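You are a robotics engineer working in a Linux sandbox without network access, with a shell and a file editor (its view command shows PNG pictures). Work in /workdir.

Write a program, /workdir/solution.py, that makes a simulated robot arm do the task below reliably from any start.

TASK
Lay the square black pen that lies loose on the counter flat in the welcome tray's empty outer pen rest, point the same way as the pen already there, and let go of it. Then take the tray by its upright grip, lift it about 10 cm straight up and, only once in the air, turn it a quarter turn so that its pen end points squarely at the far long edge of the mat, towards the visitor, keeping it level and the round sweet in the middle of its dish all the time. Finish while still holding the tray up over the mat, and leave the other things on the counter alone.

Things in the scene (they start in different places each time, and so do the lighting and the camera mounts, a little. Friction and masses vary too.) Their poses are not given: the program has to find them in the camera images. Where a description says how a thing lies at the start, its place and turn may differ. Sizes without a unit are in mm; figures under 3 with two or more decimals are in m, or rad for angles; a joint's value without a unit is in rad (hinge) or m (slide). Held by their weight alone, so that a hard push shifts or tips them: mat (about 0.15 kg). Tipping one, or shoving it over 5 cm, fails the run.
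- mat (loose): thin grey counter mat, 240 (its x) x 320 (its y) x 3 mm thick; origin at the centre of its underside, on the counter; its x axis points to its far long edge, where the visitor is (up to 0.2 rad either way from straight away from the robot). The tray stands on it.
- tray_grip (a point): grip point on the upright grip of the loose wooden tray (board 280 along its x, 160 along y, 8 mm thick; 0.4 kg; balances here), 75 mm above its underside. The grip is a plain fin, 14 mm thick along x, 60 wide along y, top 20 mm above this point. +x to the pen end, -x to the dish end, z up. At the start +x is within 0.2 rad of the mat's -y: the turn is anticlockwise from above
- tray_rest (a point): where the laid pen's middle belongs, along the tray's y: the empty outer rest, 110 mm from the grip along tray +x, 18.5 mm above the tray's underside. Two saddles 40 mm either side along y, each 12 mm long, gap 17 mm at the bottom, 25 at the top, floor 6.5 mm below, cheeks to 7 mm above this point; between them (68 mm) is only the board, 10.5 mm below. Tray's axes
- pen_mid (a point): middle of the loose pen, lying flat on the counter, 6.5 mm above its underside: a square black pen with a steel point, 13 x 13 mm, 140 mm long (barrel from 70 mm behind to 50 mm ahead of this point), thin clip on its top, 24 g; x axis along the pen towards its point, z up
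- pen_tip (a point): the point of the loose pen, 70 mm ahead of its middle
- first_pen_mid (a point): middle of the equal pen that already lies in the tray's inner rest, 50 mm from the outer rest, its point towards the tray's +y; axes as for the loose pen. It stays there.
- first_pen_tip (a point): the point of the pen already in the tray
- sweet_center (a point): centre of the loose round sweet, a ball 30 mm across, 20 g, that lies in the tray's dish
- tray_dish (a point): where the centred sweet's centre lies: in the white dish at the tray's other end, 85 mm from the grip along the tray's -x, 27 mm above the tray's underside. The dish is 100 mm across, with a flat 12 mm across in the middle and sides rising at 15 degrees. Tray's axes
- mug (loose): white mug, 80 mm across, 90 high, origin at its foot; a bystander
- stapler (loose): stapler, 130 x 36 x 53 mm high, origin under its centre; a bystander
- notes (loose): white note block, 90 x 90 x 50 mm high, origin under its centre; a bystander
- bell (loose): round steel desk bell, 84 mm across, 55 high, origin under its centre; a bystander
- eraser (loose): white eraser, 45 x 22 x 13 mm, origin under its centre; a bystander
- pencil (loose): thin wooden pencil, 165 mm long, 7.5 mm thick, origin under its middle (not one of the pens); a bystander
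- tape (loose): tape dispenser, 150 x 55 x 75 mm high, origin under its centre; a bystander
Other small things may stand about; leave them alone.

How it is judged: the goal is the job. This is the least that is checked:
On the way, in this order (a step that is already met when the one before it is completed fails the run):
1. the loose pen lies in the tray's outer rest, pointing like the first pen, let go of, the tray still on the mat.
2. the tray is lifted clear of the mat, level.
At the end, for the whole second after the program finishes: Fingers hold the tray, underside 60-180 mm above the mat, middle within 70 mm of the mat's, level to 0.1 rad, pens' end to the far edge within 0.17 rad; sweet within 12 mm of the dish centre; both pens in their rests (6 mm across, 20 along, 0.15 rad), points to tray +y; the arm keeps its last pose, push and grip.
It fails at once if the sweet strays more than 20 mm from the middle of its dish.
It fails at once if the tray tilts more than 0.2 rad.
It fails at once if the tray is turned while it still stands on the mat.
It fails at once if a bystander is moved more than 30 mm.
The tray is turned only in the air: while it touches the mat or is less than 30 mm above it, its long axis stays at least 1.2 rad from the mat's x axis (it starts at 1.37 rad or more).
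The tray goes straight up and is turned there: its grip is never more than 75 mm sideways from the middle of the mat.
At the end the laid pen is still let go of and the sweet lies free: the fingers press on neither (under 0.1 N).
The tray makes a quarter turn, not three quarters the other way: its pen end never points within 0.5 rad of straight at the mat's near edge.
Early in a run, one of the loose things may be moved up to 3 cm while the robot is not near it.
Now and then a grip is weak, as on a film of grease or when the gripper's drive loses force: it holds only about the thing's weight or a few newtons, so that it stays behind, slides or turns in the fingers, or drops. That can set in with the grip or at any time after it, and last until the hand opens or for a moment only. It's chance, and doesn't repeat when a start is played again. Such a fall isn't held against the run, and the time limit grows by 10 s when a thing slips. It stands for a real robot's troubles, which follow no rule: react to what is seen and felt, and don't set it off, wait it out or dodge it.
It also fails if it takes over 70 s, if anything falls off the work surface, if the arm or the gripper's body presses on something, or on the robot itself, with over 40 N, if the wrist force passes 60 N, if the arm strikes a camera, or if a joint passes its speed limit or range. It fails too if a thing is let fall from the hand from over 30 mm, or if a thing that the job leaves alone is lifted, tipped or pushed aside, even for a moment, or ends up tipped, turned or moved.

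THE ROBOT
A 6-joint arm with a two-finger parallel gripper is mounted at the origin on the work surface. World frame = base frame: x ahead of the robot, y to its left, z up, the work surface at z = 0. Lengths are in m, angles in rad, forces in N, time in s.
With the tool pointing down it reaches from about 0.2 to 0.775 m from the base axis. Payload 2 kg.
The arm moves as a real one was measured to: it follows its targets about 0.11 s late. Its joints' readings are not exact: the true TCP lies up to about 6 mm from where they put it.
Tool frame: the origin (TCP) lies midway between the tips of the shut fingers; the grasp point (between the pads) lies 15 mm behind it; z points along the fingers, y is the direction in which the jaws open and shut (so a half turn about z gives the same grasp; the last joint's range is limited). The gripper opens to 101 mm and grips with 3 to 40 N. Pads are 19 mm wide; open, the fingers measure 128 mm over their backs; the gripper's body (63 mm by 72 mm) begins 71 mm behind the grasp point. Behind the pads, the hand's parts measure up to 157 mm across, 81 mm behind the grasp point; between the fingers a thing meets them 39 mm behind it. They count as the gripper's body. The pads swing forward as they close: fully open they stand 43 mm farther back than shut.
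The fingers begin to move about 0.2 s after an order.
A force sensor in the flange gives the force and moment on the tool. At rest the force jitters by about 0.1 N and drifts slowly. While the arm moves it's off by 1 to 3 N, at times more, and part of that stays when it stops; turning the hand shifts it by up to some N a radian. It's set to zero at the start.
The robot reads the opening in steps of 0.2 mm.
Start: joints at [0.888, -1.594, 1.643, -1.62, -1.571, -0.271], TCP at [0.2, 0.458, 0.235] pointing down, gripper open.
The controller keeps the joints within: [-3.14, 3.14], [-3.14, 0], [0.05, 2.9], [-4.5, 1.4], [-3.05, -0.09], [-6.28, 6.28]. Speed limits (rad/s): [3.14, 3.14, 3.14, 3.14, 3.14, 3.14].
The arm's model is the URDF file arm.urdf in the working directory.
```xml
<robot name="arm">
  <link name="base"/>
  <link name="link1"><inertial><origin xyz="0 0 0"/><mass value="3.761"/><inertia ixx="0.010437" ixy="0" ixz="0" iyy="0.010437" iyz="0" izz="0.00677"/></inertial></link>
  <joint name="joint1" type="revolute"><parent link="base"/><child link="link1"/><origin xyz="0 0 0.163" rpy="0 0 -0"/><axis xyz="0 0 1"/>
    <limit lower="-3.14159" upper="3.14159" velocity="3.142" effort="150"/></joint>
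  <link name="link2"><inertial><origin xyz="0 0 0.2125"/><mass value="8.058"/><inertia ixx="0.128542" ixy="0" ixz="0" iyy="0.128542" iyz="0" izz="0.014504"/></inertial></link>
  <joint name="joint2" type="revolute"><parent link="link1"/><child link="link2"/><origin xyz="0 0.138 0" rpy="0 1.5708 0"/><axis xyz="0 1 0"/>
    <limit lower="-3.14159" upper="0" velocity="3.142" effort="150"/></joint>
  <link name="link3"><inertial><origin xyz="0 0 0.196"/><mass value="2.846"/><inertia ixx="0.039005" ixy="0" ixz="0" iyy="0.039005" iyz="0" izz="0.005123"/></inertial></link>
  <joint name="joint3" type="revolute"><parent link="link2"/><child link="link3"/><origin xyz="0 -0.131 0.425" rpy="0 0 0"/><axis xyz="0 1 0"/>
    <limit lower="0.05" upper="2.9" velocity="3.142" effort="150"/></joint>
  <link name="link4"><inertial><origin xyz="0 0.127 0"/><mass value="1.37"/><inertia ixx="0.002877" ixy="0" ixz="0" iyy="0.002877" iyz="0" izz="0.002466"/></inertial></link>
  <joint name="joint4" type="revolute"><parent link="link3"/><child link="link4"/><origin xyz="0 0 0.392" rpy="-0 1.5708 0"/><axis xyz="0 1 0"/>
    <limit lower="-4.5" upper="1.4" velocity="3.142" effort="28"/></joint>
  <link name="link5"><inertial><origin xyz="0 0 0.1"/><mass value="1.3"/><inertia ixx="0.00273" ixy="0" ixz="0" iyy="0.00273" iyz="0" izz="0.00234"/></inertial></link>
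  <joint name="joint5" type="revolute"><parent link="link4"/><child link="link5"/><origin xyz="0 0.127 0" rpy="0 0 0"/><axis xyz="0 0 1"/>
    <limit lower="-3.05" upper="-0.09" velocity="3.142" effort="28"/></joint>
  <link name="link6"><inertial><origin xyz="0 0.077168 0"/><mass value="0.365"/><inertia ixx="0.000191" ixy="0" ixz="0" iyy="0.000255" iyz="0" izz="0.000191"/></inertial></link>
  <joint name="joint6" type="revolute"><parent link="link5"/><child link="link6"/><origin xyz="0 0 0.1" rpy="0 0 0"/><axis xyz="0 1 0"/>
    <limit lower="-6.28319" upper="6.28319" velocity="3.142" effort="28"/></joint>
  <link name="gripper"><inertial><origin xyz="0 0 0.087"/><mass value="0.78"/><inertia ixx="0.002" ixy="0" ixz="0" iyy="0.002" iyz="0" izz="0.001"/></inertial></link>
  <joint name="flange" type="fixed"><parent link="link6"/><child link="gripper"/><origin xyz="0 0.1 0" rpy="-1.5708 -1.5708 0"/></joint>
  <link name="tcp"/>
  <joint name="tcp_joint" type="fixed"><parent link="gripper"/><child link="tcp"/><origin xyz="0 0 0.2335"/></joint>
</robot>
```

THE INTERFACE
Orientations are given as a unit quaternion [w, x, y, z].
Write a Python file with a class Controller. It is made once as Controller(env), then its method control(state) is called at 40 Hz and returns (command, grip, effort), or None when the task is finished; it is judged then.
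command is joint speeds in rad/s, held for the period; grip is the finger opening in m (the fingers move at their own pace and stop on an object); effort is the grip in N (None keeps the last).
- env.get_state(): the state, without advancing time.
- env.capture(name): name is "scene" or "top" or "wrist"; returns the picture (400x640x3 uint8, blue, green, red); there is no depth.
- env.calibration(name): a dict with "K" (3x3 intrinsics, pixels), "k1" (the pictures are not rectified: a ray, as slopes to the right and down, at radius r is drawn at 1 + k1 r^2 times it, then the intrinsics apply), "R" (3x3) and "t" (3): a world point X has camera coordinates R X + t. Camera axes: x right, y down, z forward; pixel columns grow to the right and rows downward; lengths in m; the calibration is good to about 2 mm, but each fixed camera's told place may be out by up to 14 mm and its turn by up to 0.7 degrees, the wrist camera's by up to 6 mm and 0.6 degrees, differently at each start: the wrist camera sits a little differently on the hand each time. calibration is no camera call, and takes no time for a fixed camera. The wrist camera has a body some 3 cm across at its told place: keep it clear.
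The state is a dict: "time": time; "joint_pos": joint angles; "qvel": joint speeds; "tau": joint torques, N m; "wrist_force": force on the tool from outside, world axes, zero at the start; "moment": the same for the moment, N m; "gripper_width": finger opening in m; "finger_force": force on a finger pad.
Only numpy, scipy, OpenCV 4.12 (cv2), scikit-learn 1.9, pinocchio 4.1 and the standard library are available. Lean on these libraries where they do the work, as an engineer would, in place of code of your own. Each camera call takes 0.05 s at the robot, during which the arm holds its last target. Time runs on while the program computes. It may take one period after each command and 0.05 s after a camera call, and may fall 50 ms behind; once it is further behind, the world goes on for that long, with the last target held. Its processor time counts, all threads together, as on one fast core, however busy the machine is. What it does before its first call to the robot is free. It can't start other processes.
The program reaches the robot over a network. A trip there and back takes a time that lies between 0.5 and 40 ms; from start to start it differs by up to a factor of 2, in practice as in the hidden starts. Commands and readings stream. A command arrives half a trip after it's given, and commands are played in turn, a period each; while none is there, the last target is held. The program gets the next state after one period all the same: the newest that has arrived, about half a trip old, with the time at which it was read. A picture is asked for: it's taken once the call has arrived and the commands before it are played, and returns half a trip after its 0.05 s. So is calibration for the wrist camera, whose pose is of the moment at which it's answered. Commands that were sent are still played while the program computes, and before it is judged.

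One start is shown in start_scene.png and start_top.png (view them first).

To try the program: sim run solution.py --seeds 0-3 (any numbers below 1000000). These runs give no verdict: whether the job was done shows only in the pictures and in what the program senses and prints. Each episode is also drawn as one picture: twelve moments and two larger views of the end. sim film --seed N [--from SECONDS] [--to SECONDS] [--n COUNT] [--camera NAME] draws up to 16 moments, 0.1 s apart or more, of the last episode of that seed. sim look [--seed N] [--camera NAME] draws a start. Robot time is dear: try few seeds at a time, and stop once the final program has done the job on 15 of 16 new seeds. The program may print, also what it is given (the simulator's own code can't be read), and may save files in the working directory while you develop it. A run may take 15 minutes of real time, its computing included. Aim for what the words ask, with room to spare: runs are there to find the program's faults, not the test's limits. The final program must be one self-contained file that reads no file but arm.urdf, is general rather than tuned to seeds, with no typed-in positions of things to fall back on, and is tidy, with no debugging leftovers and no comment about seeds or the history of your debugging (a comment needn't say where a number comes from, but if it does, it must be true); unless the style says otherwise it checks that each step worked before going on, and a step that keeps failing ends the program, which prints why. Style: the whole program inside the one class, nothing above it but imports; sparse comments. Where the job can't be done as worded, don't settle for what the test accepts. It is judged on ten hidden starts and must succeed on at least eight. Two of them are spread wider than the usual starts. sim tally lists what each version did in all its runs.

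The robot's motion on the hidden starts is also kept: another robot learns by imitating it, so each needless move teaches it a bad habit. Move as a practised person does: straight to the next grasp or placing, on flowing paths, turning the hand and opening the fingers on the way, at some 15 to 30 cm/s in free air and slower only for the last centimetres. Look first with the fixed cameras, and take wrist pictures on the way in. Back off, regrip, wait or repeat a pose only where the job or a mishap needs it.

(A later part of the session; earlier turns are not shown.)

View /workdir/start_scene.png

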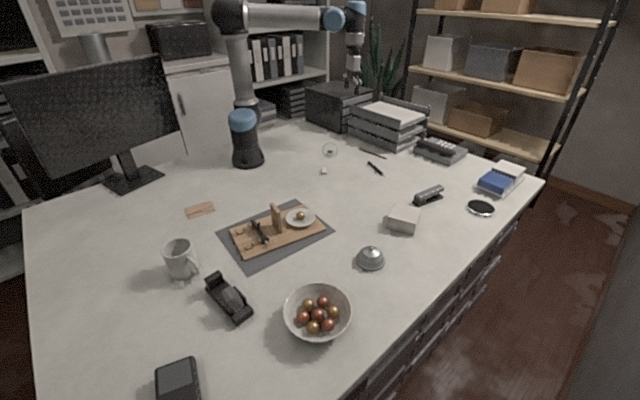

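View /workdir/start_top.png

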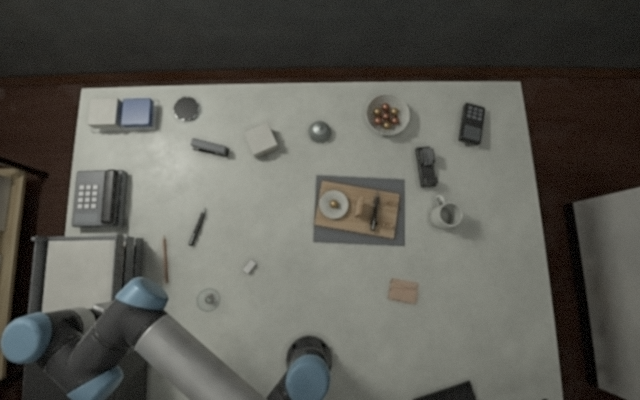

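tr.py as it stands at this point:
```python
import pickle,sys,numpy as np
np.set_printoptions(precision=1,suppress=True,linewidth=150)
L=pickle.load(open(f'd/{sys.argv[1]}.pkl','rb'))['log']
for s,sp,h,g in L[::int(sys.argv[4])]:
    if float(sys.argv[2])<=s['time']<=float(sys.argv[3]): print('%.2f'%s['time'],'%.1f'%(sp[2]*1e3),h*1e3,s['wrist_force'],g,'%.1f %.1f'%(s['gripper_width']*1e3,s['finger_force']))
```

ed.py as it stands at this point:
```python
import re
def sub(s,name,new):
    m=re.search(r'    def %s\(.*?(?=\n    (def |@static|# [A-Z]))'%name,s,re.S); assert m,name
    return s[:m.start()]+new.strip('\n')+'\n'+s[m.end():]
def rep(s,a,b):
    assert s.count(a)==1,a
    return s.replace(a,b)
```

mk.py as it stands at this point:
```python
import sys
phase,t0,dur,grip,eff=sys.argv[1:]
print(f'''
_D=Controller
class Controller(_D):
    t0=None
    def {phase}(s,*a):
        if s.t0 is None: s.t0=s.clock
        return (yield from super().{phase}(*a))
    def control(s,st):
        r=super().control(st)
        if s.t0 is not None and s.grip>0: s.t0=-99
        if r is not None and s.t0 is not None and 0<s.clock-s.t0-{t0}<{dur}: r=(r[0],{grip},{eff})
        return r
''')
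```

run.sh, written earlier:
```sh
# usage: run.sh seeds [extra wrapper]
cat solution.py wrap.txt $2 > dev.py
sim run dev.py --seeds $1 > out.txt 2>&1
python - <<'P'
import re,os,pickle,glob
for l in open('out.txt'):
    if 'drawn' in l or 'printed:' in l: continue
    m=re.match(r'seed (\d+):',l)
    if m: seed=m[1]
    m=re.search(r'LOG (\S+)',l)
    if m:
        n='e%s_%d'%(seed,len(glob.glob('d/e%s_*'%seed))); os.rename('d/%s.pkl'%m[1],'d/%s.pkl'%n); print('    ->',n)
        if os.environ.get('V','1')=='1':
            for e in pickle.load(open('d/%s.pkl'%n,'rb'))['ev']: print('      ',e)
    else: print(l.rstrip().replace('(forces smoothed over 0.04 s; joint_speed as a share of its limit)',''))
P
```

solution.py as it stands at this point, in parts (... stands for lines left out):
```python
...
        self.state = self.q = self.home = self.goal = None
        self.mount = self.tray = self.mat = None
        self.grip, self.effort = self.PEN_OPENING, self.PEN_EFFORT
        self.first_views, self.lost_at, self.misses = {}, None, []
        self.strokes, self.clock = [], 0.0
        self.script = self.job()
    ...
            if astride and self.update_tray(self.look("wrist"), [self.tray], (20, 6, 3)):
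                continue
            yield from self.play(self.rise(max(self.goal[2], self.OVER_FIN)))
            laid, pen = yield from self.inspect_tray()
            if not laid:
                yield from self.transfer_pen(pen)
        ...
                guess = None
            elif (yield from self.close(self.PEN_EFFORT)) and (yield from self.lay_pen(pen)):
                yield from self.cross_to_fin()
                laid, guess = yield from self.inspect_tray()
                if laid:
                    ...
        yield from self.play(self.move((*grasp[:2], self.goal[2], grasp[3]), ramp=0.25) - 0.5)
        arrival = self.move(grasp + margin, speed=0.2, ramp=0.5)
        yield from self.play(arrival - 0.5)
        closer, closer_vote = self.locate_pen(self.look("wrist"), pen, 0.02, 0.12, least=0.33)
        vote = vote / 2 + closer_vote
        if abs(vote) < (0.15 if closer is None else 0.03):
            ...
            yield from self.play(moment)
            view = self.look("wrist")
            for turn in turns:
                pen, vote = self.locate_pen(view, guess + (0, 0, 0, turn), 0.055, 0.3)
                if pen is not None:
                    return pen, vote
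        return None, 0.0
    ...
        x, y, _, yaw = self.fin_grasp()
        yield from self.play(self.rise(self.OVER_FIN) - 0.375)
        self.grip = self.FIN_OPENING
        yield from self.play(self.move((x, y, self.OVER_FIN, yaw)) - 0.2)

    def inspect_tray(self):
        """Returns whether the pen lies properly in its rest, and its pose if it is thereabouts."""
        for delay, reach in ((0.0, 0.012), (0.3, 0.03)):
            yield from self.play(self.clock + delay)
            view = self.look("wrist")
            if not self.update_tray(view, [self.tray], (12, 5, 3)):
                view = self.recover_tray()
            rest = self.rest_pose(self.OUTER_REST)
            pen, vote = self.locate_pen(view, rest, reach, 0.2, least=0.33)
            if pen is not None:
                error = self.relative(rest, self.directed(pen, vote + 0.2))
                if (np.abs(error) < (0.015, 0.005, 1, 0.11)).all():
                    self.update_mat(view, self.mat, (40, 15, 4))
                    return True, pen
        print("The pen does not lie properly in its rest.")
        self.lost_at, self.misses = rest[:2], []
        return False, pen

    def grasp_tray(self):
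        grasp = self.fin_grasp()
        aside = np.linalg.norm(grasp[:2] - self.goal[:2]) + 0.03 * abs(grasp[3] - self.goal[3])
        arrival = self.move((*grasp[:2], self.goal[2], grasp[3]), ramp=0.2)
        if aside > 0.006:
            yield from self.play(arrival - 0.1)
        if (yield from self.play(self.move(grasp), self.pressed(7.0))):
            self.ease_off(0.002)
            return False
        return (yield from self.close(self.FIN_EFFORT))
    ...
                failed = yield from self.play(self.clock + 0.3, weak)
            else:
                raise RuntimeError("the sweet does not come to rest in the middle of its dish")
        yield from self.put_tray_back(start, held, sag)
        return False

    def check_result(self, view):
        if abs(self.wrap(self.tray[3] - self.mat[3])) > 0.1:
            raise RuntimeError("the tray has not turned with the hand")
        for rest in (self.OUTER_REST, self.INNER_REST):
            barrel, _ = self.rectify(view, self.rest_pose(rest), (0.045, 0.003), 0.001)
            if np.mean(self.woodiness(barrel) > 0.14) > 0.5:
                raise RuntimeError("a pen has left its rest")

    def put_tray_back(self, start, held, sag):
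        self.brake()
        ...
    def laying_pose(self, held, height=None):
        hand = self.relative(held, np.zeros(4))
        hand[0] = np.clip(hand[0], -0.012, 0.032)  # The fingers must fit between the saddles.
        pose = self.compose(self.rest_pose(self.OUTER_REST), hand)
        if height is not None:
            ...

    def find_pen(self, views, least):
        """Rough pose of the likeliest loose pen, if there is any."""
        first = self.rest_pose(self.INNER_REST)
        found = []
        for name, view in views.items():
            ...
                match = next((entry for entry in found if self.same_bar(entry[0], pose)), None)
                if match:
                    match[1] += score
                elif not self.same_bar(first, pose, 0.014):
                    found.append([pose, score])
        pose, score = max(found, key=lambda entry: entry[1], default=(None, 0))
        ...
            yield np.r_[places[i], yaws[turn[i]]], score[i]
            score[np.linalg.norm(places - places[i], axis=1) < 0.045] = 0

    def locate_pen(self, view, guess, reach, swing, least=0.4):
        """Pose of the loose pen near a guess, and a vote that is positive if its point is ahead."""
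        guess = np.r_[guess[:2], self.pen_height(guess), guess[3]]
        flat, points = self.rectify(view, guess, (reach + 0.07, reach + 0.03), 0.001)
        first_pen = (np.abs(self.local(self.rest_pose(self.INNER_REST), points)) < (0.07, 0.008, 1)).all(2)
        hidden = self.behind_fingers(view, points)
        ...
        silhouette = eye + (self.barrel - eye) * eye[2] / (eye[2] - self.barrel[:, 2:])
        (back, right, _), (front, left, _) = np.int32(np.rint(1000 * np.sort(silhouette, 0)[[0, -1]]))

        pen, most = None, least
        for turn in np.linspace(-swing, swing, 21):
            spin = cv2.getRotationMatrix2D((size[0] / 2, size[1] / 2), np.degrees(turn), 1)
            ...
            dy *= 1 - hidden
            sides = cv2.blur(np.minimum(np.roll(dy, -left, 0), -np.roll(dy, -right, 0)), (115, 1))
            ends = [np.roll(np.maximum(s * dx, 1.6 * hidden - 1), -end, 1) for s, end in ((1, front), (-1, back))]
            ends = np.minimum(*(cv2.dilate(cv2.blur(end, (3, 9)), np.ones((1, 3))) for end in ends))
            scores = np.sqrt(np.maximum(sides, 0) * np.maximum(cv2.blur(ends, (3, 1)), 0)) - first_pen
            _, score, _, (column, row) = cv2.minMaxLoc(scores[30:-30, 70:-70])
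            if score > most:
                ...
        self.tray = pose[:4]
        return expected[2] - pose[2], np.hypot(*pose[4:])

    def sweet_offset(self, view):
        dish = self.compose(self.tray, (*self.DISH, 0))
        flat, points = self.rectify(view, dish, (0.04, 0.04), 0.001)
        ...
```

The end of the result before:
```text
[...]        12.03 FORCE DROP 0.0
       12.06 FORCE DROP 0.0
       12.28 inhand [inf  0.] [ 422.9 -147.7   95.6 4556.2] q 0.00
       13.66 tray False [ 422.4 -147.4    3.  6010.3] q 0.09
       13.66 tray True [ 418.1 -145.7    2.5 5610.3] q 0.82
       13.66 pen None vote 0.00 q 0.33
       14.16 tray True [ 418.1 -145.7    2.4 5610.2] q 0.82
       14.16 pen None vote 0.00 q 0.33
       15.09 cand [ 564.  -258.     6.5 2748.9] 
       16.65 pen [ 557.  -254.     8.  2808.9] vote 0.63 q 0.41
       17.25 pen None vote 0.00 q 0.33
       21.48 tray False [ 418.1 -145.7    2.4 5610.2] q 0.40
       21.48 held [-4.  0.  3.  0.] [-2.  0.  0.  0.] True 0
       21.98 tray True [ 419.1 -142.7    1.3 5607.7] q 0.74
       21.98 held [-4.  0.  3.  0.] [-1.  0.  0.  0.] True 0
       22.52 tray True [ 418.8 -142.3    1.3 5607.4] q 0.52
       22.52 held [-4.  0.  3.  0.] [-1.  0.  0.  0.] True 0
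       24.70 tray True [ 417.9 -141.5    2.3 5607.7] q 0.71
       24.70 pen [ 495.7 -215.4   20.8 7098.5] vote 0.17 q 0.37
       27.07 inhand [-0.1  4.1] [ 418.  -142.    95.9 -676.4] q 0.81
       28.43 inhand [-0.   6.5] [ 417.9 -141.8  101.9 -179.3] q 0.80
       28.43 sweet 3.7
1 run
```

```bash
cd /workdir; python - <<'E'
import pickle,cv2,numpy as np
def g(n,t,name='wrist'): return min((p for p in pickle.load(open(f'd/{n}.pkl','rb'))['pics'] if p['name']==name),key=lambda p:abs(p['time']-t))['image']
I=[g('e16_1',6.25),g('e16_1',12.05),g('e16_1',18.97),g('e19_0',8.41),g('e19_0',17.25),g('e19_0',99)]
cv2.imwrite('pics/f.png',np.vstack([np.hstack(I[3*r:3*r+3]) for r in range(2)]))
E
python tr.py e17_0 9.8 11.8 2
```

View /workdir/pics/f.png

```text
9.82 57.1 [ 556.2 -253.    57.1   -8. ] [3.8 0.3 0.5] 0.0 16.1 0.2
9.87 57.1 [ 556.4 -253.2   57.4   -8. ] [ 3.  -0.1  5.5] 0.0 13.0 35.7
9.92 57.1 [ 556.4 -253.1   57.4   -8. ] [ 3.2 -0.2  3.4] 0.0 13.0 35.2
9.97 57.2 [ 556.3 -253.1   57.3   -8. ] [ 3.1 -1.2 -1.2] 0.0 13.7 11.4
10.02 57.6 [ 556.3 -253.1   57.2   -8. ] [ 2.8 -0.9  1.4] 0.0 13.7 11.8
10.07 58.6 [ 556.3 -253.1   57.3   -8. ] [ 3.6 -1.  -1.2] 0.0 13.7 11.4
10.12 60.6 [ 556.1 -253.1   57.4   -8. ] [ 3.1 -1.5 -2.6] 0.0 13.7 10.9
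10.17 63.6 [ 556.  -253.    58.1   -8. ] [ 2.6 -1.1 -0.1] 0.0 15.8 0.0
10.22 67.9 [ 556.1 -253.    59.8   -8. ] [ 3.4 -1.2  0.4] 0.0 19.7 0.0
10.32 72.2 [ 556.2 -253.1   65.3   -8. ] [ 2.9 -0.9  0.6] 0.0 20.0 0.0
10.37 75.6 [ 556.2 -253.1   67.6   -8. ] [ 3.1 -2.1  0.3] 0.0 20.0 0.0
10.42 77.4 [ 556.1 -253.1   70.5   -8. ] [ 2.8 -1.7  0.3] 0.0 20.0 0.0
10.47 77.4 [ 556.2 -253.1   73.6   -8. ] [ 3.3 -1.9  0.3] 0.0 20.0 0.0
10.52 76.2 [ 556.3 -253.2   75.9   -8. ] [ 3.5 -2.   0.6] 0.0 20.0 0.0
10.57 74.4 [ 556.4 -253.2   76.8   -8. ] [ 3.6 -1.6  0.8] 0.0 20.0 0.0
10.62 72.2 [ 556.4 -253.2   76.4   -8. ] [ 3.5 -1.7  0.7] 0.0 20.0 0.0
10.67 69.9 [ 556.3 -253.2   75.1   -8. ] [ 3.3 -1.5  0.2] 0.0 20.0 0.0
10.72 67.6 [ 556.3 -253.2   73.3   -8. ] [ 2.5 -1.3  2.3] 0.0 15.0 1.3
10.77 72.5 [ 556.8 -253.5   72.4   -7.9] [-5.4  5.8 39. ] 0.04 13.2 33.8
10.82 72.5 [ 557.2 -253.8   72.6   -7.9] [-1.   2.6 27. ] 0.04 13.2 32.2
10.87 72.5 [ 557.1 -253.7   72.9   -7.9] [ 5.5 -2.9  6. ] 0.04 13.0 32.1
10.92 72.5 [ 556.8 -253.5   72.9   -8. ] [ 5.2 -2.4  4.1] 0.04 13.0 32.3
10.97 72.5 [ 556.5 -253.3   72.8   -8. ] [ 3.7 -1.3  0.2] 0.04 15.2 0.0
11.02 72.5 [ 556.3 -253.1   72.6   -8. ] [ 3.5 -1.1  0.2] 0.04 21.3 0.0
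11.12 72.4 [ 556.2 -253.1   72.5   -8. ] [ 3.5 -1.1  0.4] 0.04 34.1 0.0
11.17 72.1 [ 556.2 -253.1   72.5   -8. ] [ 3.5 -0.9  0.1] 0.04 39.5 0.0
11.22 71.6 [ 556.2 -253.2   72.4   -8. ] [ 3.6 -1.   0.6] 0.04 39.9 0.0
11.27 70.7 [ 556.3 -253.4   72.2   -7.8] [ 3.  -0.9  0.2] 0.04 39.9 0.0
11.32 69.4 [ 556.3 -253.8   71.8   -7.4] [ 3.3 -1.4  0.5] 0.04 39.9 0.0
11.37 67.9 [ 556.4 -254.2   71.    -7. ] [ 3.6 -1.6  0.2] 0.04 39.9 0.0
11.42 66.2 [ 556.5 -254.7   70.    -6.6] [ 3.6 -2.1  0.3] 0.04 39.9 0.0
11.47 64.4 [ 556.5 -255.    68.6   -6.3] [ 3.2 -1.4  0.5] 0.04 39.9 0.0
11.52 62.6 [ 556.5 -255.2   67.    -6.1] [ 3.2 -1.1  0.4] 0.04 39.9 0.0
11.57 61.1 [ 556.5 -255.2   65.3   -6.1] [ 2.9 -1.4  0.6] 0.04 39.9 0.0
11.62 59.9 [ 556.5 -255.2   63.6   -6. ] [ 2.8 -1.5  0.2] 0.04 39.9 0.0
11.67 59.0 [ 556.5 -255.2   62.    -6. ] [ 2.6 -1.9  0. ] 0.04 39.9 0.0
11.72 58.4 [ 556.5 -255.2   60.7   -6. ] [ 3.3 -1.8  0.4] 0.04 39.9 0.0
11.77 58.1 [ 556.5 -255.2   59.6   -6. ] [ 3.7 -1.4  0.5] 0.04 39.9 0.0
```

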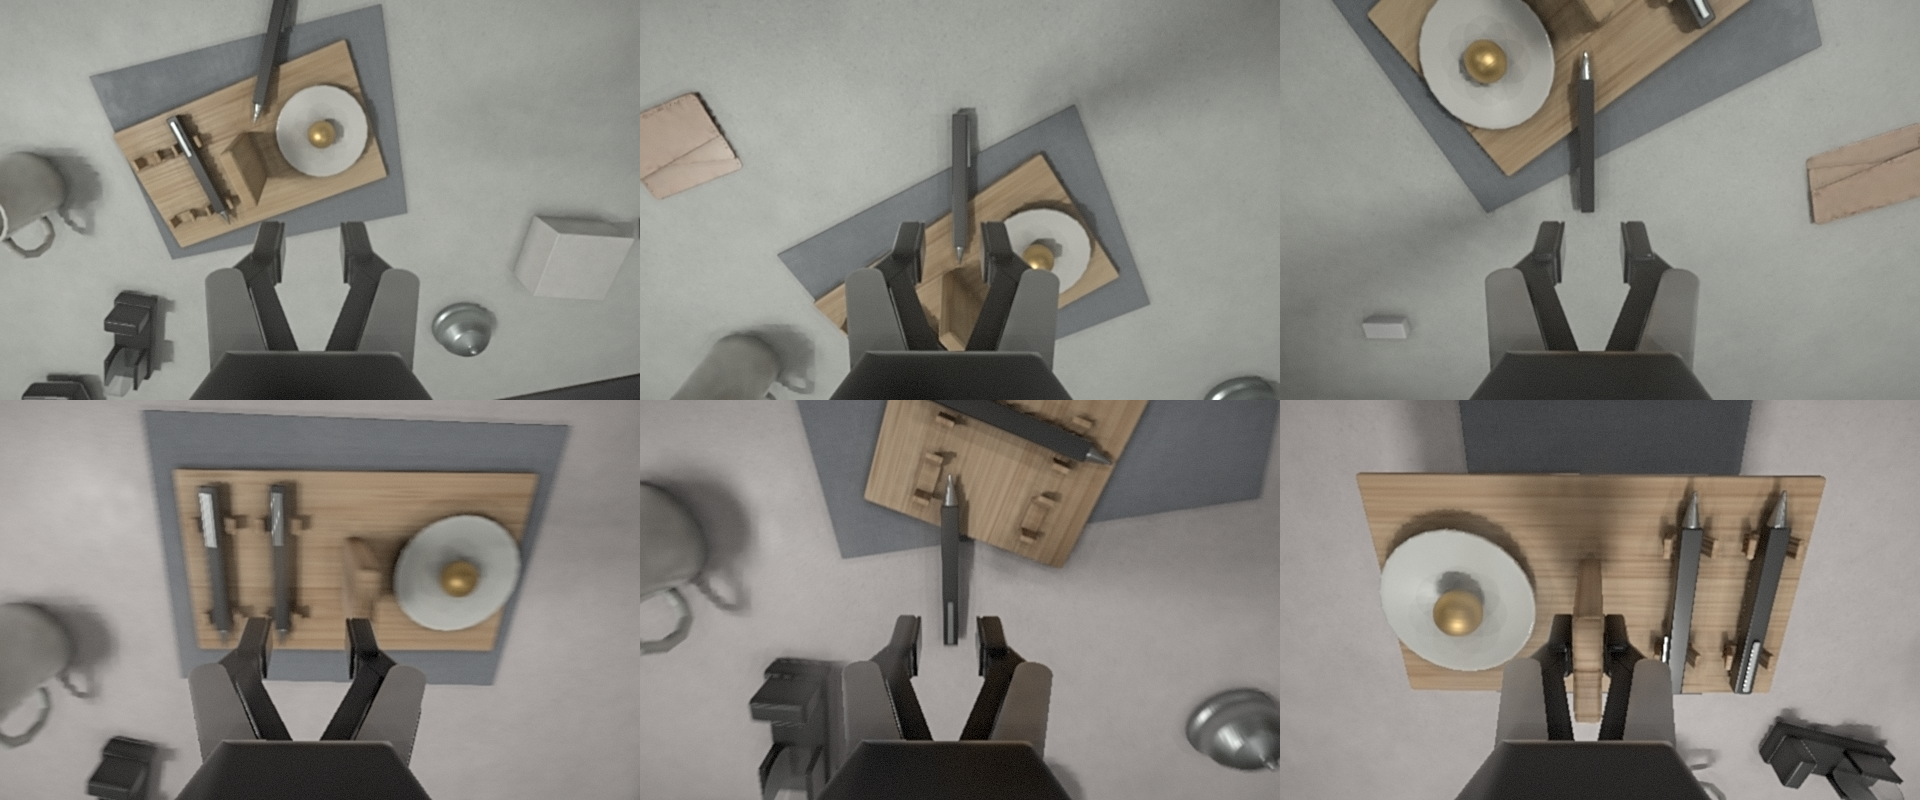

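```bash
cd /workdir; python - <<'E'
from ed import *
s=open('solution.py').read()
s=sub(s,'put_tray_back','''
    def put_tray_back(self, start, held):
        stopped = self.brake()
        if self.holding() and abs(self.goal[3] - start[3]) > 0.01:
            yield from self.play(self.move((*self.goal[:3], start[3]), ramp=0.6) - 0.4, self.empty)
        for gap, speed in ((0.018, 0.17), (0.0005, 0.03)):
            view = self.look("wrist")
            self.tray_in_hand(view, held)
            drop = self.tray[2] - self.MAT_TOP - gap
            if self.holding() and drop > 0.002:
                stopped = self.move((*start[:2], view["hand"][2] - drop, start[3]), speed, 0.3)
            landed = self.pressed(8.0)
            if (yield from self.play(stopped, landed)):
                self.ease_off(0.0)
                break
        self.tray = self.compose(self.goal, held)
        self.tray[2] = self.MAT_TOP
''')
s=rep(s,"            landed = self.pressed(8.0)\n            if (yield from self.play(stopped, landed)):","            if (yield from self.play(stopped, self.pressed(8.0))):")
s=rep(s,"put_tray_back(start, held, sag)","put_tray_back(start, held)")
s=rep(s,"self.OVER_FIN, yaw)) - 0.2)","self.OVER_FIN, yaw)) - 0.15)")
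s=rep(s,"np.ones((1, 3))","np.ones((1, slack))")
s=rep(s,"cv2.blur(ends, (3, 1))","cv2.blur(ends, (slack, 1))")
s=rep(s,"        pen, most = None, least\n","        # A dropped pen may lie propped up, and so look longer.\n        slack = 3 if self.lost_at is None else 9\n        pen, most = None, least\n")
s=rep(s,"0.055, 0.3)\n                if pen","0.055, 0.3, least=0.35)\n                if pen")
s=s.replace(", least=0.35)",")").replace(", least=0.33)",")").replace("swing, least=0.4)","swing)").replace("pen, most = None, least","pen, most = None, 0.35")
# either rest can be the one to fill
s=rep(s,"        self.first_views, self.lost_at","        self.rest, self.other_rest = self.OUTER_REST, self.INNER_REST\n        self.first_views, self.lost_at")
s=s.replace("self.rest_pose(self.OUTER_REST)","self.rest_pose(self.rest)").replace("self.rest_pose(self.INNER_REST)","self.rest_pose(self.other_rest)")
s=s.replace("first_pen","other_pen").replace("first = self.rest_pose","other = self.rest_pose").replace("same_bar(first,","same_bar(other,")
s=sub(s,'inspect_tray','''
    def inspect_tray(self):
        """Returns whether both pens lie in their rests; if not, also the stray one's pose if seen."""
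        for delay, reach in ((0.0, 0.012), (0.3, 0.03)):
            yield from self.play(self.clock + delay)
            view = self.look("wrist")
            if not self.update_tray(view, [self.tray], (12, 5, 3)):
                view = self.recover_tray()
            rest = self.rest_pose(self.rest)
            pen, vote = self.locate_pen(view, rest, reach, 0.2)
            if pen is not None:
                error = self.relative(rest, self.directed(pen, vote + 0.2))
                if (np.abs(error) < (0.015, 0.005, 1, 0.11)).all():
                    break
        else:
            print("The pen does not lie properly in its rest.")
            self.lost_at, self.misses = rest[:2], []
            return False, pen
        if self.lost_at is not None and self.vacant(view, self.other_rest):
            print("The other pen has been knocked out of its rest.")
            self.rest, self.other_rest = self.other_rest, self.rest
            self.lost_at, self.misses = self.rest_pose(self.rest)[:2], []
            return False, self.locate_pen(view, self.rest_pose(self.rest), 0.03, 0.3)[0]
        self.update_mat(view, self.mat, (40, 15, 4))
        return True, None
''')
s=rep(s,'''        for rest in (self.OUTER_REST, self.INNER_REST):
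            barrel, _ = self.rectify(view, self.rest_pose(rest), (0.045, 0.003), 0.001)
            if np.mean(self.woodiness(barrel) > 0.14) > 0.5:
                raise RuntimeError("a pen has left its rest")
''','''        if self.vacant(view, self.rest) or self.vacant(view, self.other_rest):
            raise RuntimeError("a pen has left its rest")
''')
s=rep(s,"    def sweet_offset(",'''    def vacant(self, view, rest):
        strip, _ = self.rectify(view, self.rest_pose(rest), (0.045, 0.002), 0.001)
        return np.mean(self.woodiness(strip) > 0.14) > 0.35

    def sweet_offset(''')
open('solution.py','w').write(s)
E
python mk.py lay_pen 1.75 0.15 0.03 12 > x.txt; bash run.sh 15-16 x.txt | grep -vE 'tray True|mat|inhand'| cut -c1-150
python mk.py present_tray 0.0 0.5 0.018 12 > x.txt; V=0 bash run.sh 20-20 x.txt
python mk.py present_tray 0.7 9 0 6 > x.txt; V=0 bash run.sh 21-21 x.txt; cat solution.py
```

```text
seed 15: ran (29.07 s, 0.12 s of it while the program computed)
  peaks : {'wrist_N': 9.47, 'joint_speed': 0.47}
    The pen is not in the fingers.
    The other pen has been knocked out of its rest.
    The pen has turned in the fingers; a light grip lets the rest level it.
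    Done: the pen is laid and the tray is held towards the visitor.
    -> e15_2
       0.00 cand [492.  396.    6.5 314.2] 
       1.57 pen [485.2 381.2   6.5 344.2] vote 0.54 q 0.54
       2.16 pen [484.  381.8   6.5 332.2] vote 0.65 q 0.63
       5.08 FORCE DROP 0.0
       5.11 FORCE DROP 0.0
       5.16 held [-4.  0.  3.  0.] [0. 0. 0. 0.] False 0
       6.21 cand [ 591.    42.     6.5 2906. ] 
       7.16 pen [ 583.    38.8   18.9 2906. ] vote -0.22 q 0.66
       7.71 pen [ 584.3   35.4   18.9 2906. ] vote -0.27 q 0.69
       11.03 held [12. -0.  3.  0.] [0. 0. 0. 0.] True 0
       11.56 tray False [ 641.1   33.5    5.  4463.9] q 0.35
       11.56 held [12. -0.  3.  0.] [0. 0. 0. 0.] True 0
       13.87 pen [ 605.4  -64.4   22.7 5973.4] vote 0.19 q 0.46
       13.87 pen [ 606.5  -23.4   22.7 5853.4] vote 0.20 q 0.39
       14.52 pen [ 604.4  -25.7   22.7 5973.4] vote 0.10 q 0.39
       15.07 pen [ 611.3  -23.8   22.7 5877.4] vote 0.31 q 0.53
       18.37 held [-28.   0.   3.   0.] [2. 0. 0. 0.] False 0
       18.87 held [-28.   0.   3.   0.] [2. 0. 0. 0.] False 0
       18.94 FORCE DROP 5.9
       18.97 FORCE DROP 5.9
       23.04 pen [ 612.5  -17.4   22.5 6033.2] vote 0.25 q 0.41
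       27.72 sweet 5.1
seed 16: ran (24.71 s, 0.12 s of it while the program computed)
  peaks : {'wrist_N': 12.77, 'joint_speed': 0.46}
    The pen is not in the fingers.
    Done: the pen is laid and the tray is held towards the visitor.
    -> e16_2
       0.00 cand [ 489.   360.     6.5 1413.7] 
       1.62 pen [ 496.1  353.8    6.5 1383.7] vote -0.47 q 0.57
       2.19 pen [ 494.2  354.2    6.5 1371.7] vote -0.61 q 0.50
       5.12 FORCE DROP 0.0
       5.14 FORCE DROP 0.0
       6.27 cand None 
       9.16 cand [ 366.  -141.     6.5 2670.4] 
       11.76 pen None vote 0.00 q 0.35
       12.11 pen [ 377.2 -134.4   12.  2580.4] vote -0.21 q 0.35
       12.68 pen [ 374.7 -132.8   17.5 2568.4] vote -0.29 q 0.40
       16.28 held [    4.     -0.      3.  -3141.6] [2. 0. 0. 0.] True 0
       16.81 held [    4.     -0.      3.  -3141.6] [2. 0. 0. 0.] True 0
       18.88 pen [ 471.9 -297.5   21.8 6364.4] vote 0.49 q 0.55
       23.36 sweet 2.8
2 run
seed 20: ran (16.37 s, 0.08 s of it while the program computed)
  peaks : {'wrist_N': 6.47, 'joint_speed': 0.45}
    The tray is not held firmly.
    Done: the pen is laid and the tray is held towards the visitor.
    -> e20_0
1 run
seed 21: ran (19.04 s, 0.06 s of it while the program computed)
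  peaks : {'wrist_N': 6.4, 'joint_speed': 0.47}
    The tray is not held firmly.
    Done: the pen is laid and the tray is held towards the visitor.
    -> e21_0
1 run
import collections
import itertools

import cv2
import numpy as np
import pinocchio as pin


class Controller:
    """Lays the loose pen in the tray, then lifts the tray and turns it to the visitor.

    A pose is (x, y, z, yaw), optionally followed by pitch and roll. The hand always
    points down. A pen's pose is that of the middle of its barrel.
    """

    DT = 0.025
    SPEED = 0.28
    TURN_SPEED = 1.5
    TRIES = 5
    CAMERAS = ("wrist", "top", "scene")

    MAT_TOP = 0.003
    PEN_HALF = 0.0065
    OUTER_REST = (0.110, -0.010, 0.0185)
    INNER_REST = (0.060, -0.010, 0.0185)
    DISH = (-0.085, 0.0, 0.027)

    PEN_GRASP = (0.004, 0.0, -0.003)
    FIN_GRASP = (0.0, 0.0, 0.054)
    PEN_OPENING, PEN_EFFORT = 0.030, 12.0
    FIN_OPENING, FIN_EFFORT = 0.040, 38.0
    HOVER = 0.105
    CARRY = 0.135
    OVER_FIN = 0.121
    LIFT = 0.10
    MAX_SAG, MAX_TILT = 0.02, 0.07

    def __init__(self, env):
        cv2.setNumThreads(1)
        self.env = env
        self.model = pin.buildModelFromUrdf("arm.urdf")
        self.data = self.model.createData()
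        self.tcp = self.model.getFrameId("tcp")

        # A shape is a list of convex parts, each with the sign of the step across its edge.
        a = np.linspace(0, 2 * np.pi, 40, endpoint=False)
        rim = np.c_[self.DISH[0] + 0.05 * np.cos(a), 0.05 * np.sin(a), np.full_like(a, 0.024)]
        side = (-self.PEN_HALF, self.PEN_HALF)
        self.tray_shape = [(self.box((-0.14, 0.14), (-0.08, 0.08), (0.008,)), -1), (rim, 1)]
        self.mat_shape = [(self.box((-0.12, 0.12), (-0.16, 0.16), (self.MAT_TOP,)), 1)]
        self.barrel = self.box((-0.06, 0.06), side, side)

        self.state = self.q = self.home = self.goal = None
        self.mount = self.tray = self.mat = None
        self.grip, self.effort = self.PEN_OPENING, self.PEN_EFFORT
        self.rest, self.other_rest = self.OUTER_REST, self.INNER_REST
        self.first_views, self.lost_at, self.misses = {}, None, []
        self.strokes, self.clock = [], 0.0
        self.script = self.job()

    def control(self, state):
        self.state = state
        try:
            return next(self.script, None)
        except RuntimeError as reason:
            print(f"Giving up: {reason}")
            return None

    # The job

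    def job(self):
        self.q = np.array(self.state["joint_pos"], float)
        self.home = self.goal = self.hand_pose(self.q)
        yield from self.transfer_pen(self.survey())
        for _ in range(self.TRIES):
            if (yield from self.grasp_tray()) and (yield from self.present_tray()):
                print("Done: the pen is laid and the tray is held towards the visitor.")
                return
            print("The tray is not held firmly.")
            astride = self.holding()
            yield from self.release(self.FIN_OPENING)
            if astride and self.update_tray(self.look("wrist"), [self.tray], (20, 6, 3)):
                continue
            yield from self.play(self.rise(max(self.goal[2], self.OVER_FIN)))
            laid, pen = yield from self.inspect_tray()
            if not laid:
                yield from self.transfer_pen(pen)
        raise RuntimeError("the tray keeps slipping")

    def survey(self):
        self.first_views = {name: self.look(name) for name in ("top", "scene")}
        self.calibrate_mount()
        for view in self.first_views.values():
            guess = self.find_tray(view)
            if guess is not None and self.update_tray(view, [guess], (6, 3, 2), 1e-5):
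                self.update_mat(view, np.r_[self.tray[:2], 0, 0], (12, 8, 4, 2))
            if self.mat is not None:
                return self.find_pen(self.first_views, 0.4)
        raise RuntimeError("no tray on a mat in sight")

    def transfer_pen(self, guess):
        for _ in range(self.TRIES):
            if guess is None:
                guess = yield from self.search_pen()
            pen = yield from self.reach_pen(guess)
            if pen is None:
                print("No pen here after all.")
                self.misses.append(guess)
                guess = None
            elif (yield from self.close(self.PEN_EFFORT)) and (yield from self.lay_pen(pen)):
                yield from self.cross_to_fin()
                laid, guess = yield from self.inspect_tray()
                if laid:
                    return
            else:
                print("The pen is not in the fingers.")
                guess = yield from self.look_back(pen)
        raise RuntimeError("the pen could not be laid in its rest")

    def look_back(self, pen):
        """Stops after losing the pen; returns its pose if it has merely stayed behind."""
        self.lost_at, self.misses = self.hand_pose(self.state["joint_pos"])[:2], []
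        self.grip = self.PEN_OPENING
        stopped = self.brake()
        if np.linalg.norm(self.lost_at - pen[:2]) > 0.05:
            return None
        yield from self.play(stopped + 0.2)
        return self.locate_pen(self.look("wrist"), pen, 0.04, 0.3)[0]

    def search_pen(self):
        """Looks from above where the pen was lost, then with the arm out of the fixed cameras' way."""
        if self.goal[2] < self.OVER_FIN:
            yield from self.play(self.rise(self.CARRY) - 0.3)
        spot = self.goal[:2] if self.lost_at is None else self.lost_at
        for place, least in ((spot, 0.42), (self.home[:2], 0.22)):
            yield from self.play(self.move((*place, self.home[2], self.goal[3])))
            pen = self.find_pen({name: self.look(name) for name in self.CAMERAS}, least)
            if pen is not None:
                return pen
        raise RuntimeError("the loose pen is nowhere in sight")

    def reach_pen(self, guess):
        """Brings the open fingers around the pen; returns its pose, or None if it is not there."""
        pen, vote = yield from self.approach_pen(guess)
        if pen is None:
            return None
        # Among the tray's fittings the last stretch is felt for.
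        margin = np.array([0, 0, 0.022 * self.by_tray(pen), 0])
        grasp = self.pen_grasp(self.directed(pen, vote))
        yield from self.play(self.move((*grasp[:2], self.goal[2], grasp[3]), ramp=0.25) - 0.5)
        arrival = self.move(grasp + margin, speed=0.2, ramp=0.5)
        yield from self.play(arrival - 0.5)
        closer, closer_vote = self.locate_pen(self.look("wrist"), pen, 0.02, 0.12)
        vote = vote / 2 + closer_vote
        if abs(vote) < (0.15 if closer is None else 0.03):
            self.brake()
            return None
        pen = self.directed(pen if closer is None else closer, vote)
        self.move(self.pen_grasp(pen) + margin, ramp=0.15)
        touched = yield from self.play(arrival, self.pressed(7.0))
        if margin.any() and not touched:
            arrival = self.move(self.goal - margin, speed=0.02, ramp=0.1)
            touched = yield from self.play(arrival + 0.1, self.pressed(3.0))
        if touched:
            self.ease_off(0.004)
        return pen

    def approach_pen(self, guess):
        self.grip = self.PEN_OPENING
        hover = self.pen_grasp(guess)
        if self.misses and self.same_bar(self.misses[-1], guess):
            # Glare may have hidden the pen: look at it from the other end.
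            hover[3] -= np.copysign(np.pi, hover[3])
        hover[2] = self.CARRY if self.by_tray(hover) or self.by_tray(self.goal) else self.HOVER
        if np.linalg.norm((hover - self.goal)[:2]) < 0.03:
            arrival = self.move((*hover[:2], np.clip(self.goal[2], 0.06, hover[2]), hover[3]), ramp=0.25)
        else:
            if self.goal[2] < hover[2] - 0.02:
                yield from self.play(self.rise(hover[2]) - 0.35)
            arrival = self.move(hover)
        for moment, turns in ((arrival - 0.2, (0,)), (arrival + 0.1, (0, 0.6, -0.6, 1.25, -1.25))):
            yield from self.play(moment)
            view = self.look("wrist")
            for turn in turns:
                pen, vote = self.locate_pen(view, guess + (0, 0, 0, turn), 0.055, 0.3)
                if pen is not None:
                    return pen, vote
        return None, 0.0

    def lay_pen(self, pen):
        """Carries the pen just grasped to its rest and lets go; False if it is lost on the way."""
        held = self.relative(self.goal, pen)
        overlap = 0.2 if self.by_tray(pen) else 0.5
        if (yield from self.play(self.rise(self.CARRY) - overlap, self.empty)):
            return False
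        arrival = self.move(self.laying_pose(held, self.CARRY))
        for moment in (arrival - 0.35, arrival + 0.1):
            if (yield from self.play(moment, self.empty)):
                return False
            view = self.look("wrist")
            seen = self.update_tray(view, self.around(self.tray), (25, 10, 3))
            slide, level = self.pen_in_hand(view, held)
            if seen and level:
                break
        if not seen:
            self.recover_tray()

        self.move(self.laying_pose(held + slide, self.CARRY), ramp=0.25)
        above = (0, 0, 0.003, 0)
        if level:
            arrival = self.move(self.laying_pose(held + slide) + above, speed=0.2, ramp=0.5)
            if (yield from self.play(arrival - 0.6, self.empty)):
                return False
            view = self.look("wrist")
            self.update_tray(view, [self.tray], (6, 3), 1e-4)
            slide, _ = self.pen_in_hand(view, held)
            self.move(self.laying_pose(held + slide) + above, ramp=0.2)
        else:
            print("The pen has turned in the fingers; a light grip lets the rest level it.")
            self.effort = 4.0
            arrival = self.move(self.laying_pose(held + slide) + above, speed=0.06, ramp=0.3)
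        yield from self.touch_down(arrival)
        if self.empty():
            return False
        yield from self.release(self.PEN_OPENING)
        return True

    def touch_down(self, arrival):
        if not (yield from self.play(arrival - 0.15, self.pressed(10.0))):
            arrival = self.move(self.goal - (0, 0, 0.006, 0), speed=0.01, ramp=0.1)
            if not (yield from self.play(self.clock + 0.25, self.pressed(4.0))):
                yield from self.play(arrival + 0.1, self.pressed(2.0))
        self.ease_off(0.0003)

    def cross_to_fin(self):
        x, y, _, yaw = self.fin_grasp()
        yield from self.play(self.rise(self.OVER_FIN) - 0.375)
        self.grip = self.FIN_OPENING
        yield from self.play(self.move((x, y, self.OVER_FIN, yaw)) - 0.15)

    def inspect_tray(self):
        """Returns whether both pens lie in their rests; if not, also the stray one's pose if seen."""
        for delay, reach in ((0.0, 0.012), (0.3, 0.03)):
            yield from self.play(self.clock + delay)
            view = self.look("wrist")
            if not self.update_tray(view, [self.tray], (12, 5, 3)):
                view = self.recover_tray()
            rest = self.rest_pose(self.rest)
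            pen, vote = self.locate_pen(view, rest, reach, 0.2)
            if pen is not None:
                error = self.relative(rest, self.directed(pen, vote + 0.2))
                if (np.abs(error) < (0.015, 0.005, 1, 0.11)).all():
                    break
        else:
            print("The pen does not lie properly in its rest.")
            self.lost_at, self.misses = rest[:2], []
            return False, pen
        if self.lost_at is not None and self.vacant(view, self.other_rest):
            print("The other pen has been knocked out of its rest.")
            self.rest, self.other_rest = self.other_rest, self.rest
            self.lost_at, self.misses = self.rest_pose(self.rest)[:2], []
            return False, self.locate_pen(view, self.rest_pose(self.rest), 0.03, 0.3)[0]
        self.update_mat(view, self.mat, (40, 15, 4))
        return True, None

    def grasp_tray(self):
        grasp = self.fin_grasp()
        aside = np.linalg.norm(grasp[:2] - self.goal[:2]) + 0.03 * abs(grasp[3] - self.goal[3])
        arrival = self.move((*grasp[:2], self.goal[2], grasp[3]), ramp=0.2)
        if aside > 0.006:
            yield from self.play(arrival - 0.1)
< truncated lines 333-621 >
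...zed dark bars that have a light, even surround, with their contrast."""
        cell = 0.003

        def counter(picture):
            flat, cells = self.rectify(picture, (0.45, 0, self.PEN_HALF, 0), (0.42, 0.72), cell)
            return np.log(np.maximum(1.5 * flat[..., 2] - 0.5 * flat[..., 0], 0) + 10), cells

        light, points = counter(view)
        if before is not None:
            light -= counter(before)[0]
        ridge = cv2.morphologyEx(light, cv2.MORPH_BLACKHAT, np.ones((11, 11)))
        radius = np.hypot(points[..., 0], points[..., 1])
        crest = (ridge > np.maximum(0.35, 0.8 * cv2.dilate(ridge, None))) & (abs(radius - 0.5) < 0.3)
        if "hand" in view:
            x, y = self.sight_line(view, points)
            crest &= (x > 0.01) | (abs(y) > 0.035 - 0.5 * x)
        rows, columns = np.nonzero(crest)
        if not len(rows):
            return
        pixels, places = np.c_[columns, rows], points[rows, columns]
        probes = [(x, y, 0) for y in (0, -0.017, 0.017, -0.03, 0.03) for x in np.linspace(-0.05, 0.05, 7)]
        probes += [(-0.085, 0, 0), (0.085, 0, 0)]
        yaws, scores = np.arange(0, np.pi, np.pi / 40), []
        for yaw in yaws:
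            offsets = self.place((0, 0, 0, yaw), probes)[:, None, :2] / cell
            values = cv2.remap(light, np.float32(pixels + offsets), None, cv2.INTER_LINEAR)
            lines = values[:-2].reshape(5, 7, -1)
            near, far = lines[1:3].min(0), lines[3:].min(0)
            contrast = near - lines[0]
            ends = values[-2:].min(0) - lines[0].mean(0)
            too_wide = np.maximum(far - near, 0).mean(0)
            scores.append(np.minimum((contrast.mean(0) + contrast.min(0)) / 2, ends) - too_wide)
        score, turn = np.max(scores, 0), np.argmax(scores, 0)
        while score.max() > 0.15:
            i = score.argmax()
            yield np.r_[places[i], yaws[turn[i]]], score[i]
            score[np.linalg.norm(places - places[i], axis=1) < 0.045] = 0

    def locate_pen(self, view, guess, reach, swing):
        """Pose of the loose pen near a guess, and a vote that is positive if its point is ahead."""
        guess = np.r_[guess[:2], self.pen_height(guess), guess[3]]
        flat, points = self.rectify(view, guess, (reach + 0.07, reach + 0.03), 0.001)
        other_pen = (np.abs(self.local(self.rest_pose(self.other_rest), points)) < (0.07, 0.008, 1)).all(2)
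        hidden = self.behind_fingers(view, points)
        layers = np.float32(np.dstack([self.unlike_pen(flat), other_pen, hidden]))
        size = hidden.shape[::-1]

        eye = self.local(guess, self.eye(view))
        silhouette = eye + (self.barrel - eye) * eye[2] / (eye[2] - self.barrel[:, 2:])
        (back, right, _), (front, left, _) = np.int32(np.rint(1000 * np.sort(silhouette, 0)[[0, -1]]))

        # A dropped pen may lie propped up, and so look longer.
        slack = 3 if self.lost_at is None else 9
        pen, most = None, 0.35
        for turn in np.linspace(-swing, swing, 21):
            spin = cv2.getRotationMatrix2D((size[0] / 2, size[1] / 2), np.degrees(turn), 1)
            light, other_pen, hidden = cv2.split(cv2.warpAffine(layers, spin, size, borderMode=cv2.BORDER_REPLICATE))
            dx, dy = (np.tanh(cv2.Sobel(light, -1, *order)) for order in ((1, 0), (0, 1)))
            dy *= 1 - hidden
            sides = cv2.blur(np.minimum(np.roll(dy, -left, 0), -np.roll(dy, -right, 0)), (115, 1))
            ends = [np.roll(np.maximum(s * dx, 1.6 * hidden - 1), -end, 1) for s, end in ((1, front), (-1, back))]
            ends = np.minimum(*(cv2.dilate(cv2.blur(end, (3, 9)), np.ones((1, slack))) for end in ends))
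            scores = np.sqrt(np.maximum(sides, 0) * np.maximum(cv2.blur(ends, (slack, 1)), 0)) - other_pen
            _, score, _, (column, row) = cv2.minMaxLoc(scores[30:-30, 70:-70])
            if score > most:
                column, row = np.int32(np.rint(cv2.invertAffineTransform(spin) @ (column + 70, row + 30, 1)))
                pen, most = np.r_[points[row, column], guess[3] + turn], score
        return pen, 0.0 if pen is None else self.point_vote(view, pen)

    def sight_line(self, view, points):
        """Where the wrist camera's rays to the points pass the fingertips' level, in the hand's axes."""
        eye, points = self.local(view["hand"], self.eye(view)), self.local(view["hand"], points)
        return np.moveaxis(eye + (points - eye) * eye[2] / (eye[2] - points[..., 2:]), -1, 0)[:2]

    def behind_fingers(self, view, points):
        x, y = self.sight_line(view, points)
        return (x < 0.01) & (abs(y) > self.state["gripper_width"] / 2 - 0.001) & (abs(y) < 0.06)

    def pen_height(self, pen):
        back, middle, front = self.floor(self.place(pen, self.box((-0.045, 0, 0.045), (0,), (0,))))
        if middle > self.MAT_TOP and self.local(self.tray, pen[:3])[0] > 0.04:
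            return self.tray[2] + self.OUTER_REST[2]
        return max(middle, (back + front) / 2) + self.PEN_HALF

    def floor(self, points):
        """Height of the counter, mat or board under the points."""
        on_mat = (np.abs(self.local(self.mat, points)) < (0.12, 0.16, 1)).all(-1)
        on_board = (np.abs(self.local(self.tray, points)) < (0.14, 0.08, 1)).all(-1)
        return np.where(on_board, self.tray[2] + 0.008, self.MAT_TOP * on_mat)

    def by_tray(self, pose):
        return (np.abs(self.local(self.tray, pose[:3])) < (0.19, 0.13, 1)).all()

    def point_vote(self, view, pen):
        """Compares the ends: the clip shows at the back, the steel cone's edges at the front."""
        light = self.unlike_pen(view["image"], blur=0.5, wood_weight=4)
        shifts = np.linspace(-0.002, 0.002, 9)[:, None]

        def lines(x, y, z):
            points = self.place(pen, np.dstack(np.broadcast_arrays(x, y + shifts, z)))
            pixels = np.float32(self.project(view, points.reshape(-1, 3))).reshape(len(shifts), -1, 2)
            values = cv2.remap(light, pixels, None, cv2.INTER_LINEAR)
            return np.where(self.behind_fingers(view, points), np.nan, values)

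        def strength(*steps):
            return np.min([np.clip(np.nan_to_num(step), 0, 0.5).mean(1) for step in steps], 0).max()

        vote = 0.0
        for end in (1, -1):
            x = -end * np.linspace(0.018, 0.05, 16)
            clip = strength(*(lines(x, 0, 0.007) - lines(x, y, 0.007) for y in (-0.004, 0.004)))
            x, radius = end * np.linspace(0.066, 0.077, 12), np.linspace(0.004, 0.0012, 12)
            cone = strength(*(abs(lines(x, s * (radius + 0.0015), 0) - lines(x, s * (radius - 0.0012), 0))
                              for s in (-1, 1)))
            vote += end * (clip + cone)
        return vote

    def pen_in_hand(self, view, held):
        """How far the held pen has slid along the hand, and whether it is seen to lie level."""
        top = self.PEN_HALF
        edge = np.array([(0.06 * s, y, top, s, 0, 0) for s in (-1, 1) for y in np.linspace(-0.005, 0.005, 6)]
                        + [(x, top * s, top, 0, s, 0) for s in (-1, 1) for x in (0.03, 0.04, 0.05)])
        probes = np.vstack([edge[:, :3] + gap * edge[:, 3:] for gap in (0.001, -0.0015)])
        pitches = np.arange(-0.6, 0.61, 0.03)
        shifts = self.box(np.arange(-0.03, 0.0305, 0.001), (0,), (0,))
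        turned = np.array([self.place((*held[:3], 0, pitch), probes) for pitch in pitches])
        points = self.place(view["hand"], (turned + shifts[:, None, None]).reshape(-1, 3))
        pixels = np.float32(self.project(view, points)).reshape(-1, len(probes), 2)
        values = cv2.remap(self.unlike_pen(view["image"]), pixels, None, cv2.INTER_LINEAR)
        outside, inside = np.split(values.reshape(len(shifts), len(pitches), -1), 2, axis=2)
        scores = np.tanh(3 * (outside - inside)).mean(2) - 0.3 * np.abs(pitches) - 5 * np.abs(shifts[:, :1])
        shift, pitch = np.unravel_index(scores.argmax(), scores.shape)
        if scores.max() < 0.5:
            return np.zeros(4), False
        return np.r_[shifts[shift], 0], abs(pitches[pitch]) < 0.15

    def tray_in_hand(self, view, held):
        """Tracks the lifted tray; returns how far it has slid down and how much it tilts."""
        if self.empty():
            return np.inf, 0.0
        expected = np.r_[self.compose(view["hand"], held), 0, 0]
        warmth = self.warmth(view)
        fits = [self.fit(view, warmth, self.tray_shape, expected - (0, 0, sag, 0, 0, 0),
                         (0.005, 0.005, 0.02, 0.02, 0.02, 0.05), (16, 6, 3), 0.008) for sag in (0, 0.025)]
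        pose, _ = max(fits, key=lambda fit: fit[1])
        self.tray = pose[:4]
        return expected[2] - pose[2], np.hypot(*pose[4:])

    def vacant(self, view, rest):
        strip, _ = self.rectify(view, self.rest_pose(rest), (0.045, 0.002), 0.001)
        return np.mean(self.woodiness(strip) > 0.14) > 0.35

    def sweet_offset(self, view):
        dish = self.compose(self.tray, (*self.DISH, 0))
        flat, points = self.rectify(view, dish, (0.04, 0.04), 0.001)
        offsets = points - dish[:3]
        gold = (flat[..., 2] > 1.4 * flat[..., 0] + 5) & (np.linalg.norm(offsets, axis=2) < 0.038)
        return np.linalg.norm(offsets[gold].mean(0)) if gold.sum() > 100 else np.inf

    def fit(self, view, channel, shape, guess, spread, reaches, step):
        """Fits a shape's outline to image edges; returns the pose and the share that matches."""
        pose, prior = np.array(guess, float), np.diag(1 / np.square(spread))
        for reach in reaches:
            points, tangents = self.outline(view, pose, shape, step)
            pixels = self.project(view, self.place(pose, points))
            along = self.project(view, self.place(pose, points + 1e-4 * tangents)) - pixels
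            normals = along[:, ::-1] * (1, -1) / (np.linalg.norm(along, axis=1, keepdims=True) + 1e-12)
            gaps, clear = self.edge_gaps(channel, pixels, normals, reach)
            nudged = [self.project(view, self.place(pose + d, points)) for d in 1e-5 * np.eye(len(pose))]
            jac = ((nudged - pixels) * normals).sum(2).T / 1e-5
            change = np.zeros(len(pose))
            for scale in np.geomspace(reach, max(reach / 8, 0.5), 8):
                weighted = jac.T * clear / (1 + ((jac @ change - gaps) / scale) ** 2) ** 2
                change = np.linalg.solve(weighted @ jac + prior, weighted @ gaps + prior @ (guess - pose))
            pose += change
        return pose, np.mean(clear & (np.abs(jac @ change - gaps) < 1.2))

    def outline(self, view, pose, shape, step):
        points, tangents = [], []
        for corners, sign in shape:
            pixels = np.float32(self.project(view, self.place(pose, corners)))
            ring = corners[cv2.convexHull(pixels, returnPoints=False).ravel()]
            edges = np.roll(ring, -1, 0) - ring
            lengths = np.linalg.norm(edges, axis=1)
            starts = np.cumsum(lengths) - lengths
            arcs = np.arange(step / 2, lengths.sum(), step)
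            i = np.searchsorted(starts, arcs) - 1
            units = edges[i] / lengths[i, None]
            points.append(ring[i] + units * (arcs - starts[i])[:, None])
            tangents.append(sign * units)
        return np.vstack(points), np.vstack(tangents)

    @staticmethod
    def edge_gaps(channel, pixels, normals, reach):
        """Distance along each normal to the steepest rise, and whether that rise is clear."""
        steps = np.arange(-reach - 1.5, reach + 2, 0.5)
        probes = np.float32(pixels[:, None] + steps[:, None] * normals[:, None])
        profiles = cv2.remap(channel, probes, None, cv2.INTER_LINEAR, borderValue=np.nan)
        rises = np.nan_to_num(profiles[:, 4:] - profiles[:, :-4])
        peak = rises[:, 1:-1].argmax(1) + 1
        before, top, after = (rises[np.arange(len(rises)), peak + d] for d in (-1, 0, 1))
        fraction = np.clip((before - after) / 2 / np.minimum(before - 2 * top + after, -1e-6), -1, 1)
        return steps[peak + 2] + fraction / 2, top > max(0.3 * np.percentile(top, 75), 0)

    def rectify(self, view, pose, half_size, cell):
        """Resamples a picture on a level rectangle; returns it with each cell's world point."""
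        x, y = np.meshgrid(*(np.arange(-half, half + cell / 2, cell) for half in half_size))
        points = self.place(pose, np.c_[x.ravel(), y.ravel(), np.zeros(x.size)])
        pixels = np.float32(self.project(view, points)).reshape(*x.shape, 2)
        flat = cv2.remap(view["image"], pixels, None, cv2.INTER_LINEAR)
        return np.float32(flat), points.reshape(*x.shape, 3)

    @staticmethod
    def project(view, points):
        local = points @ view["R"].T + view["t"]
        slopes = local[:, :2] / np.maximum(local[:, 2:], 1e-3)
        squared = np.minimum(slopes[:, :1] ** 2 + slopes[:, 1:] ** 2, 4)
        return slopes * (1 + view["k1"] * squared) * np.diag(view["K"])[:2] + view["K"][:2, 2]

    @staticmethod
    def eye(view):
        return -view["R"].T @ view["t"]

    @staticmethod
    def reframe(view, frame):
        return dict(view, R=view["R"] @ frame.rotation, t=view["R"] @ frame.translation + view["t"])

    @staticmethod
    def lightness(view):
        grey = cv2.cvtColor(np.float32(view["image"]), cv2.COLOR_BGR2GRAY)
        return np.sqrt(cv2.GaussianBlur(grey, (0, 0), 0.7))

    @staticmethod
    def unlike_pen(image, blur=0.7, wood_weight=2):
        """Low on the black barrel; high on light things and on wood, even in shadow."""
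        blue, green, red = cv2.split(cv2.GaussianBlur(np.float32(image), (0, 0), blur))
        return np.log(green + wood_weight * np.maximum(red - blue - 6, 0) + 10)

    @staticmethod
    def woodiness(image):
        return (image[..., 2] - image[..., 0]) / (image[..., 2] + image[..., 0] + 20)

    @staticmethod
    def warmth(view):
        return cv2.GaussianBlur(np.float32(view["image"][..., 2]) - view["image"][..., 0], (0, 0), 1)

    # Geometry

    @staticmethod
    def box(*spans):
        return np.array(list(itertools.product(*spans)))

    @staticmethod
    def wrap(angle, period=2 * np.pi):
        return (angle + period / 2) % period - period / 2

    @staticmethod
    def directed(pose, vote):
        return pose + (0, 0, 0, np.pi * (vote < 0))

    @staticmethod
    def rotation(pose):
        yaw, pitch, roll = (*pose[3:], 0, 0)[:3]
        return pin.rpy.rpyToMatrix(float(roll), float(pitch), float(yaw))

    def place(self, pose, points):
        return np.asarray(points, float) @ self.rotation(pose).T + pose[:3]

    def local(self, pose, points):
        return (points - pose[:3]) @ self.rotation(pose)

    def compose(self, base, local):
        return np.r_[self.place(base, local[:3]), base[3] + local[3]]

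    def relative(self, base, pose):
        return np.r_[self.local(base, pose[:3]), self.wrap(pose[3] - base[3])]

    def around(self, pose):
        return [pose, *(pose + self.box((-0.025, 0.025), (-0.025, 0.025), (0,), (0,)))]
```

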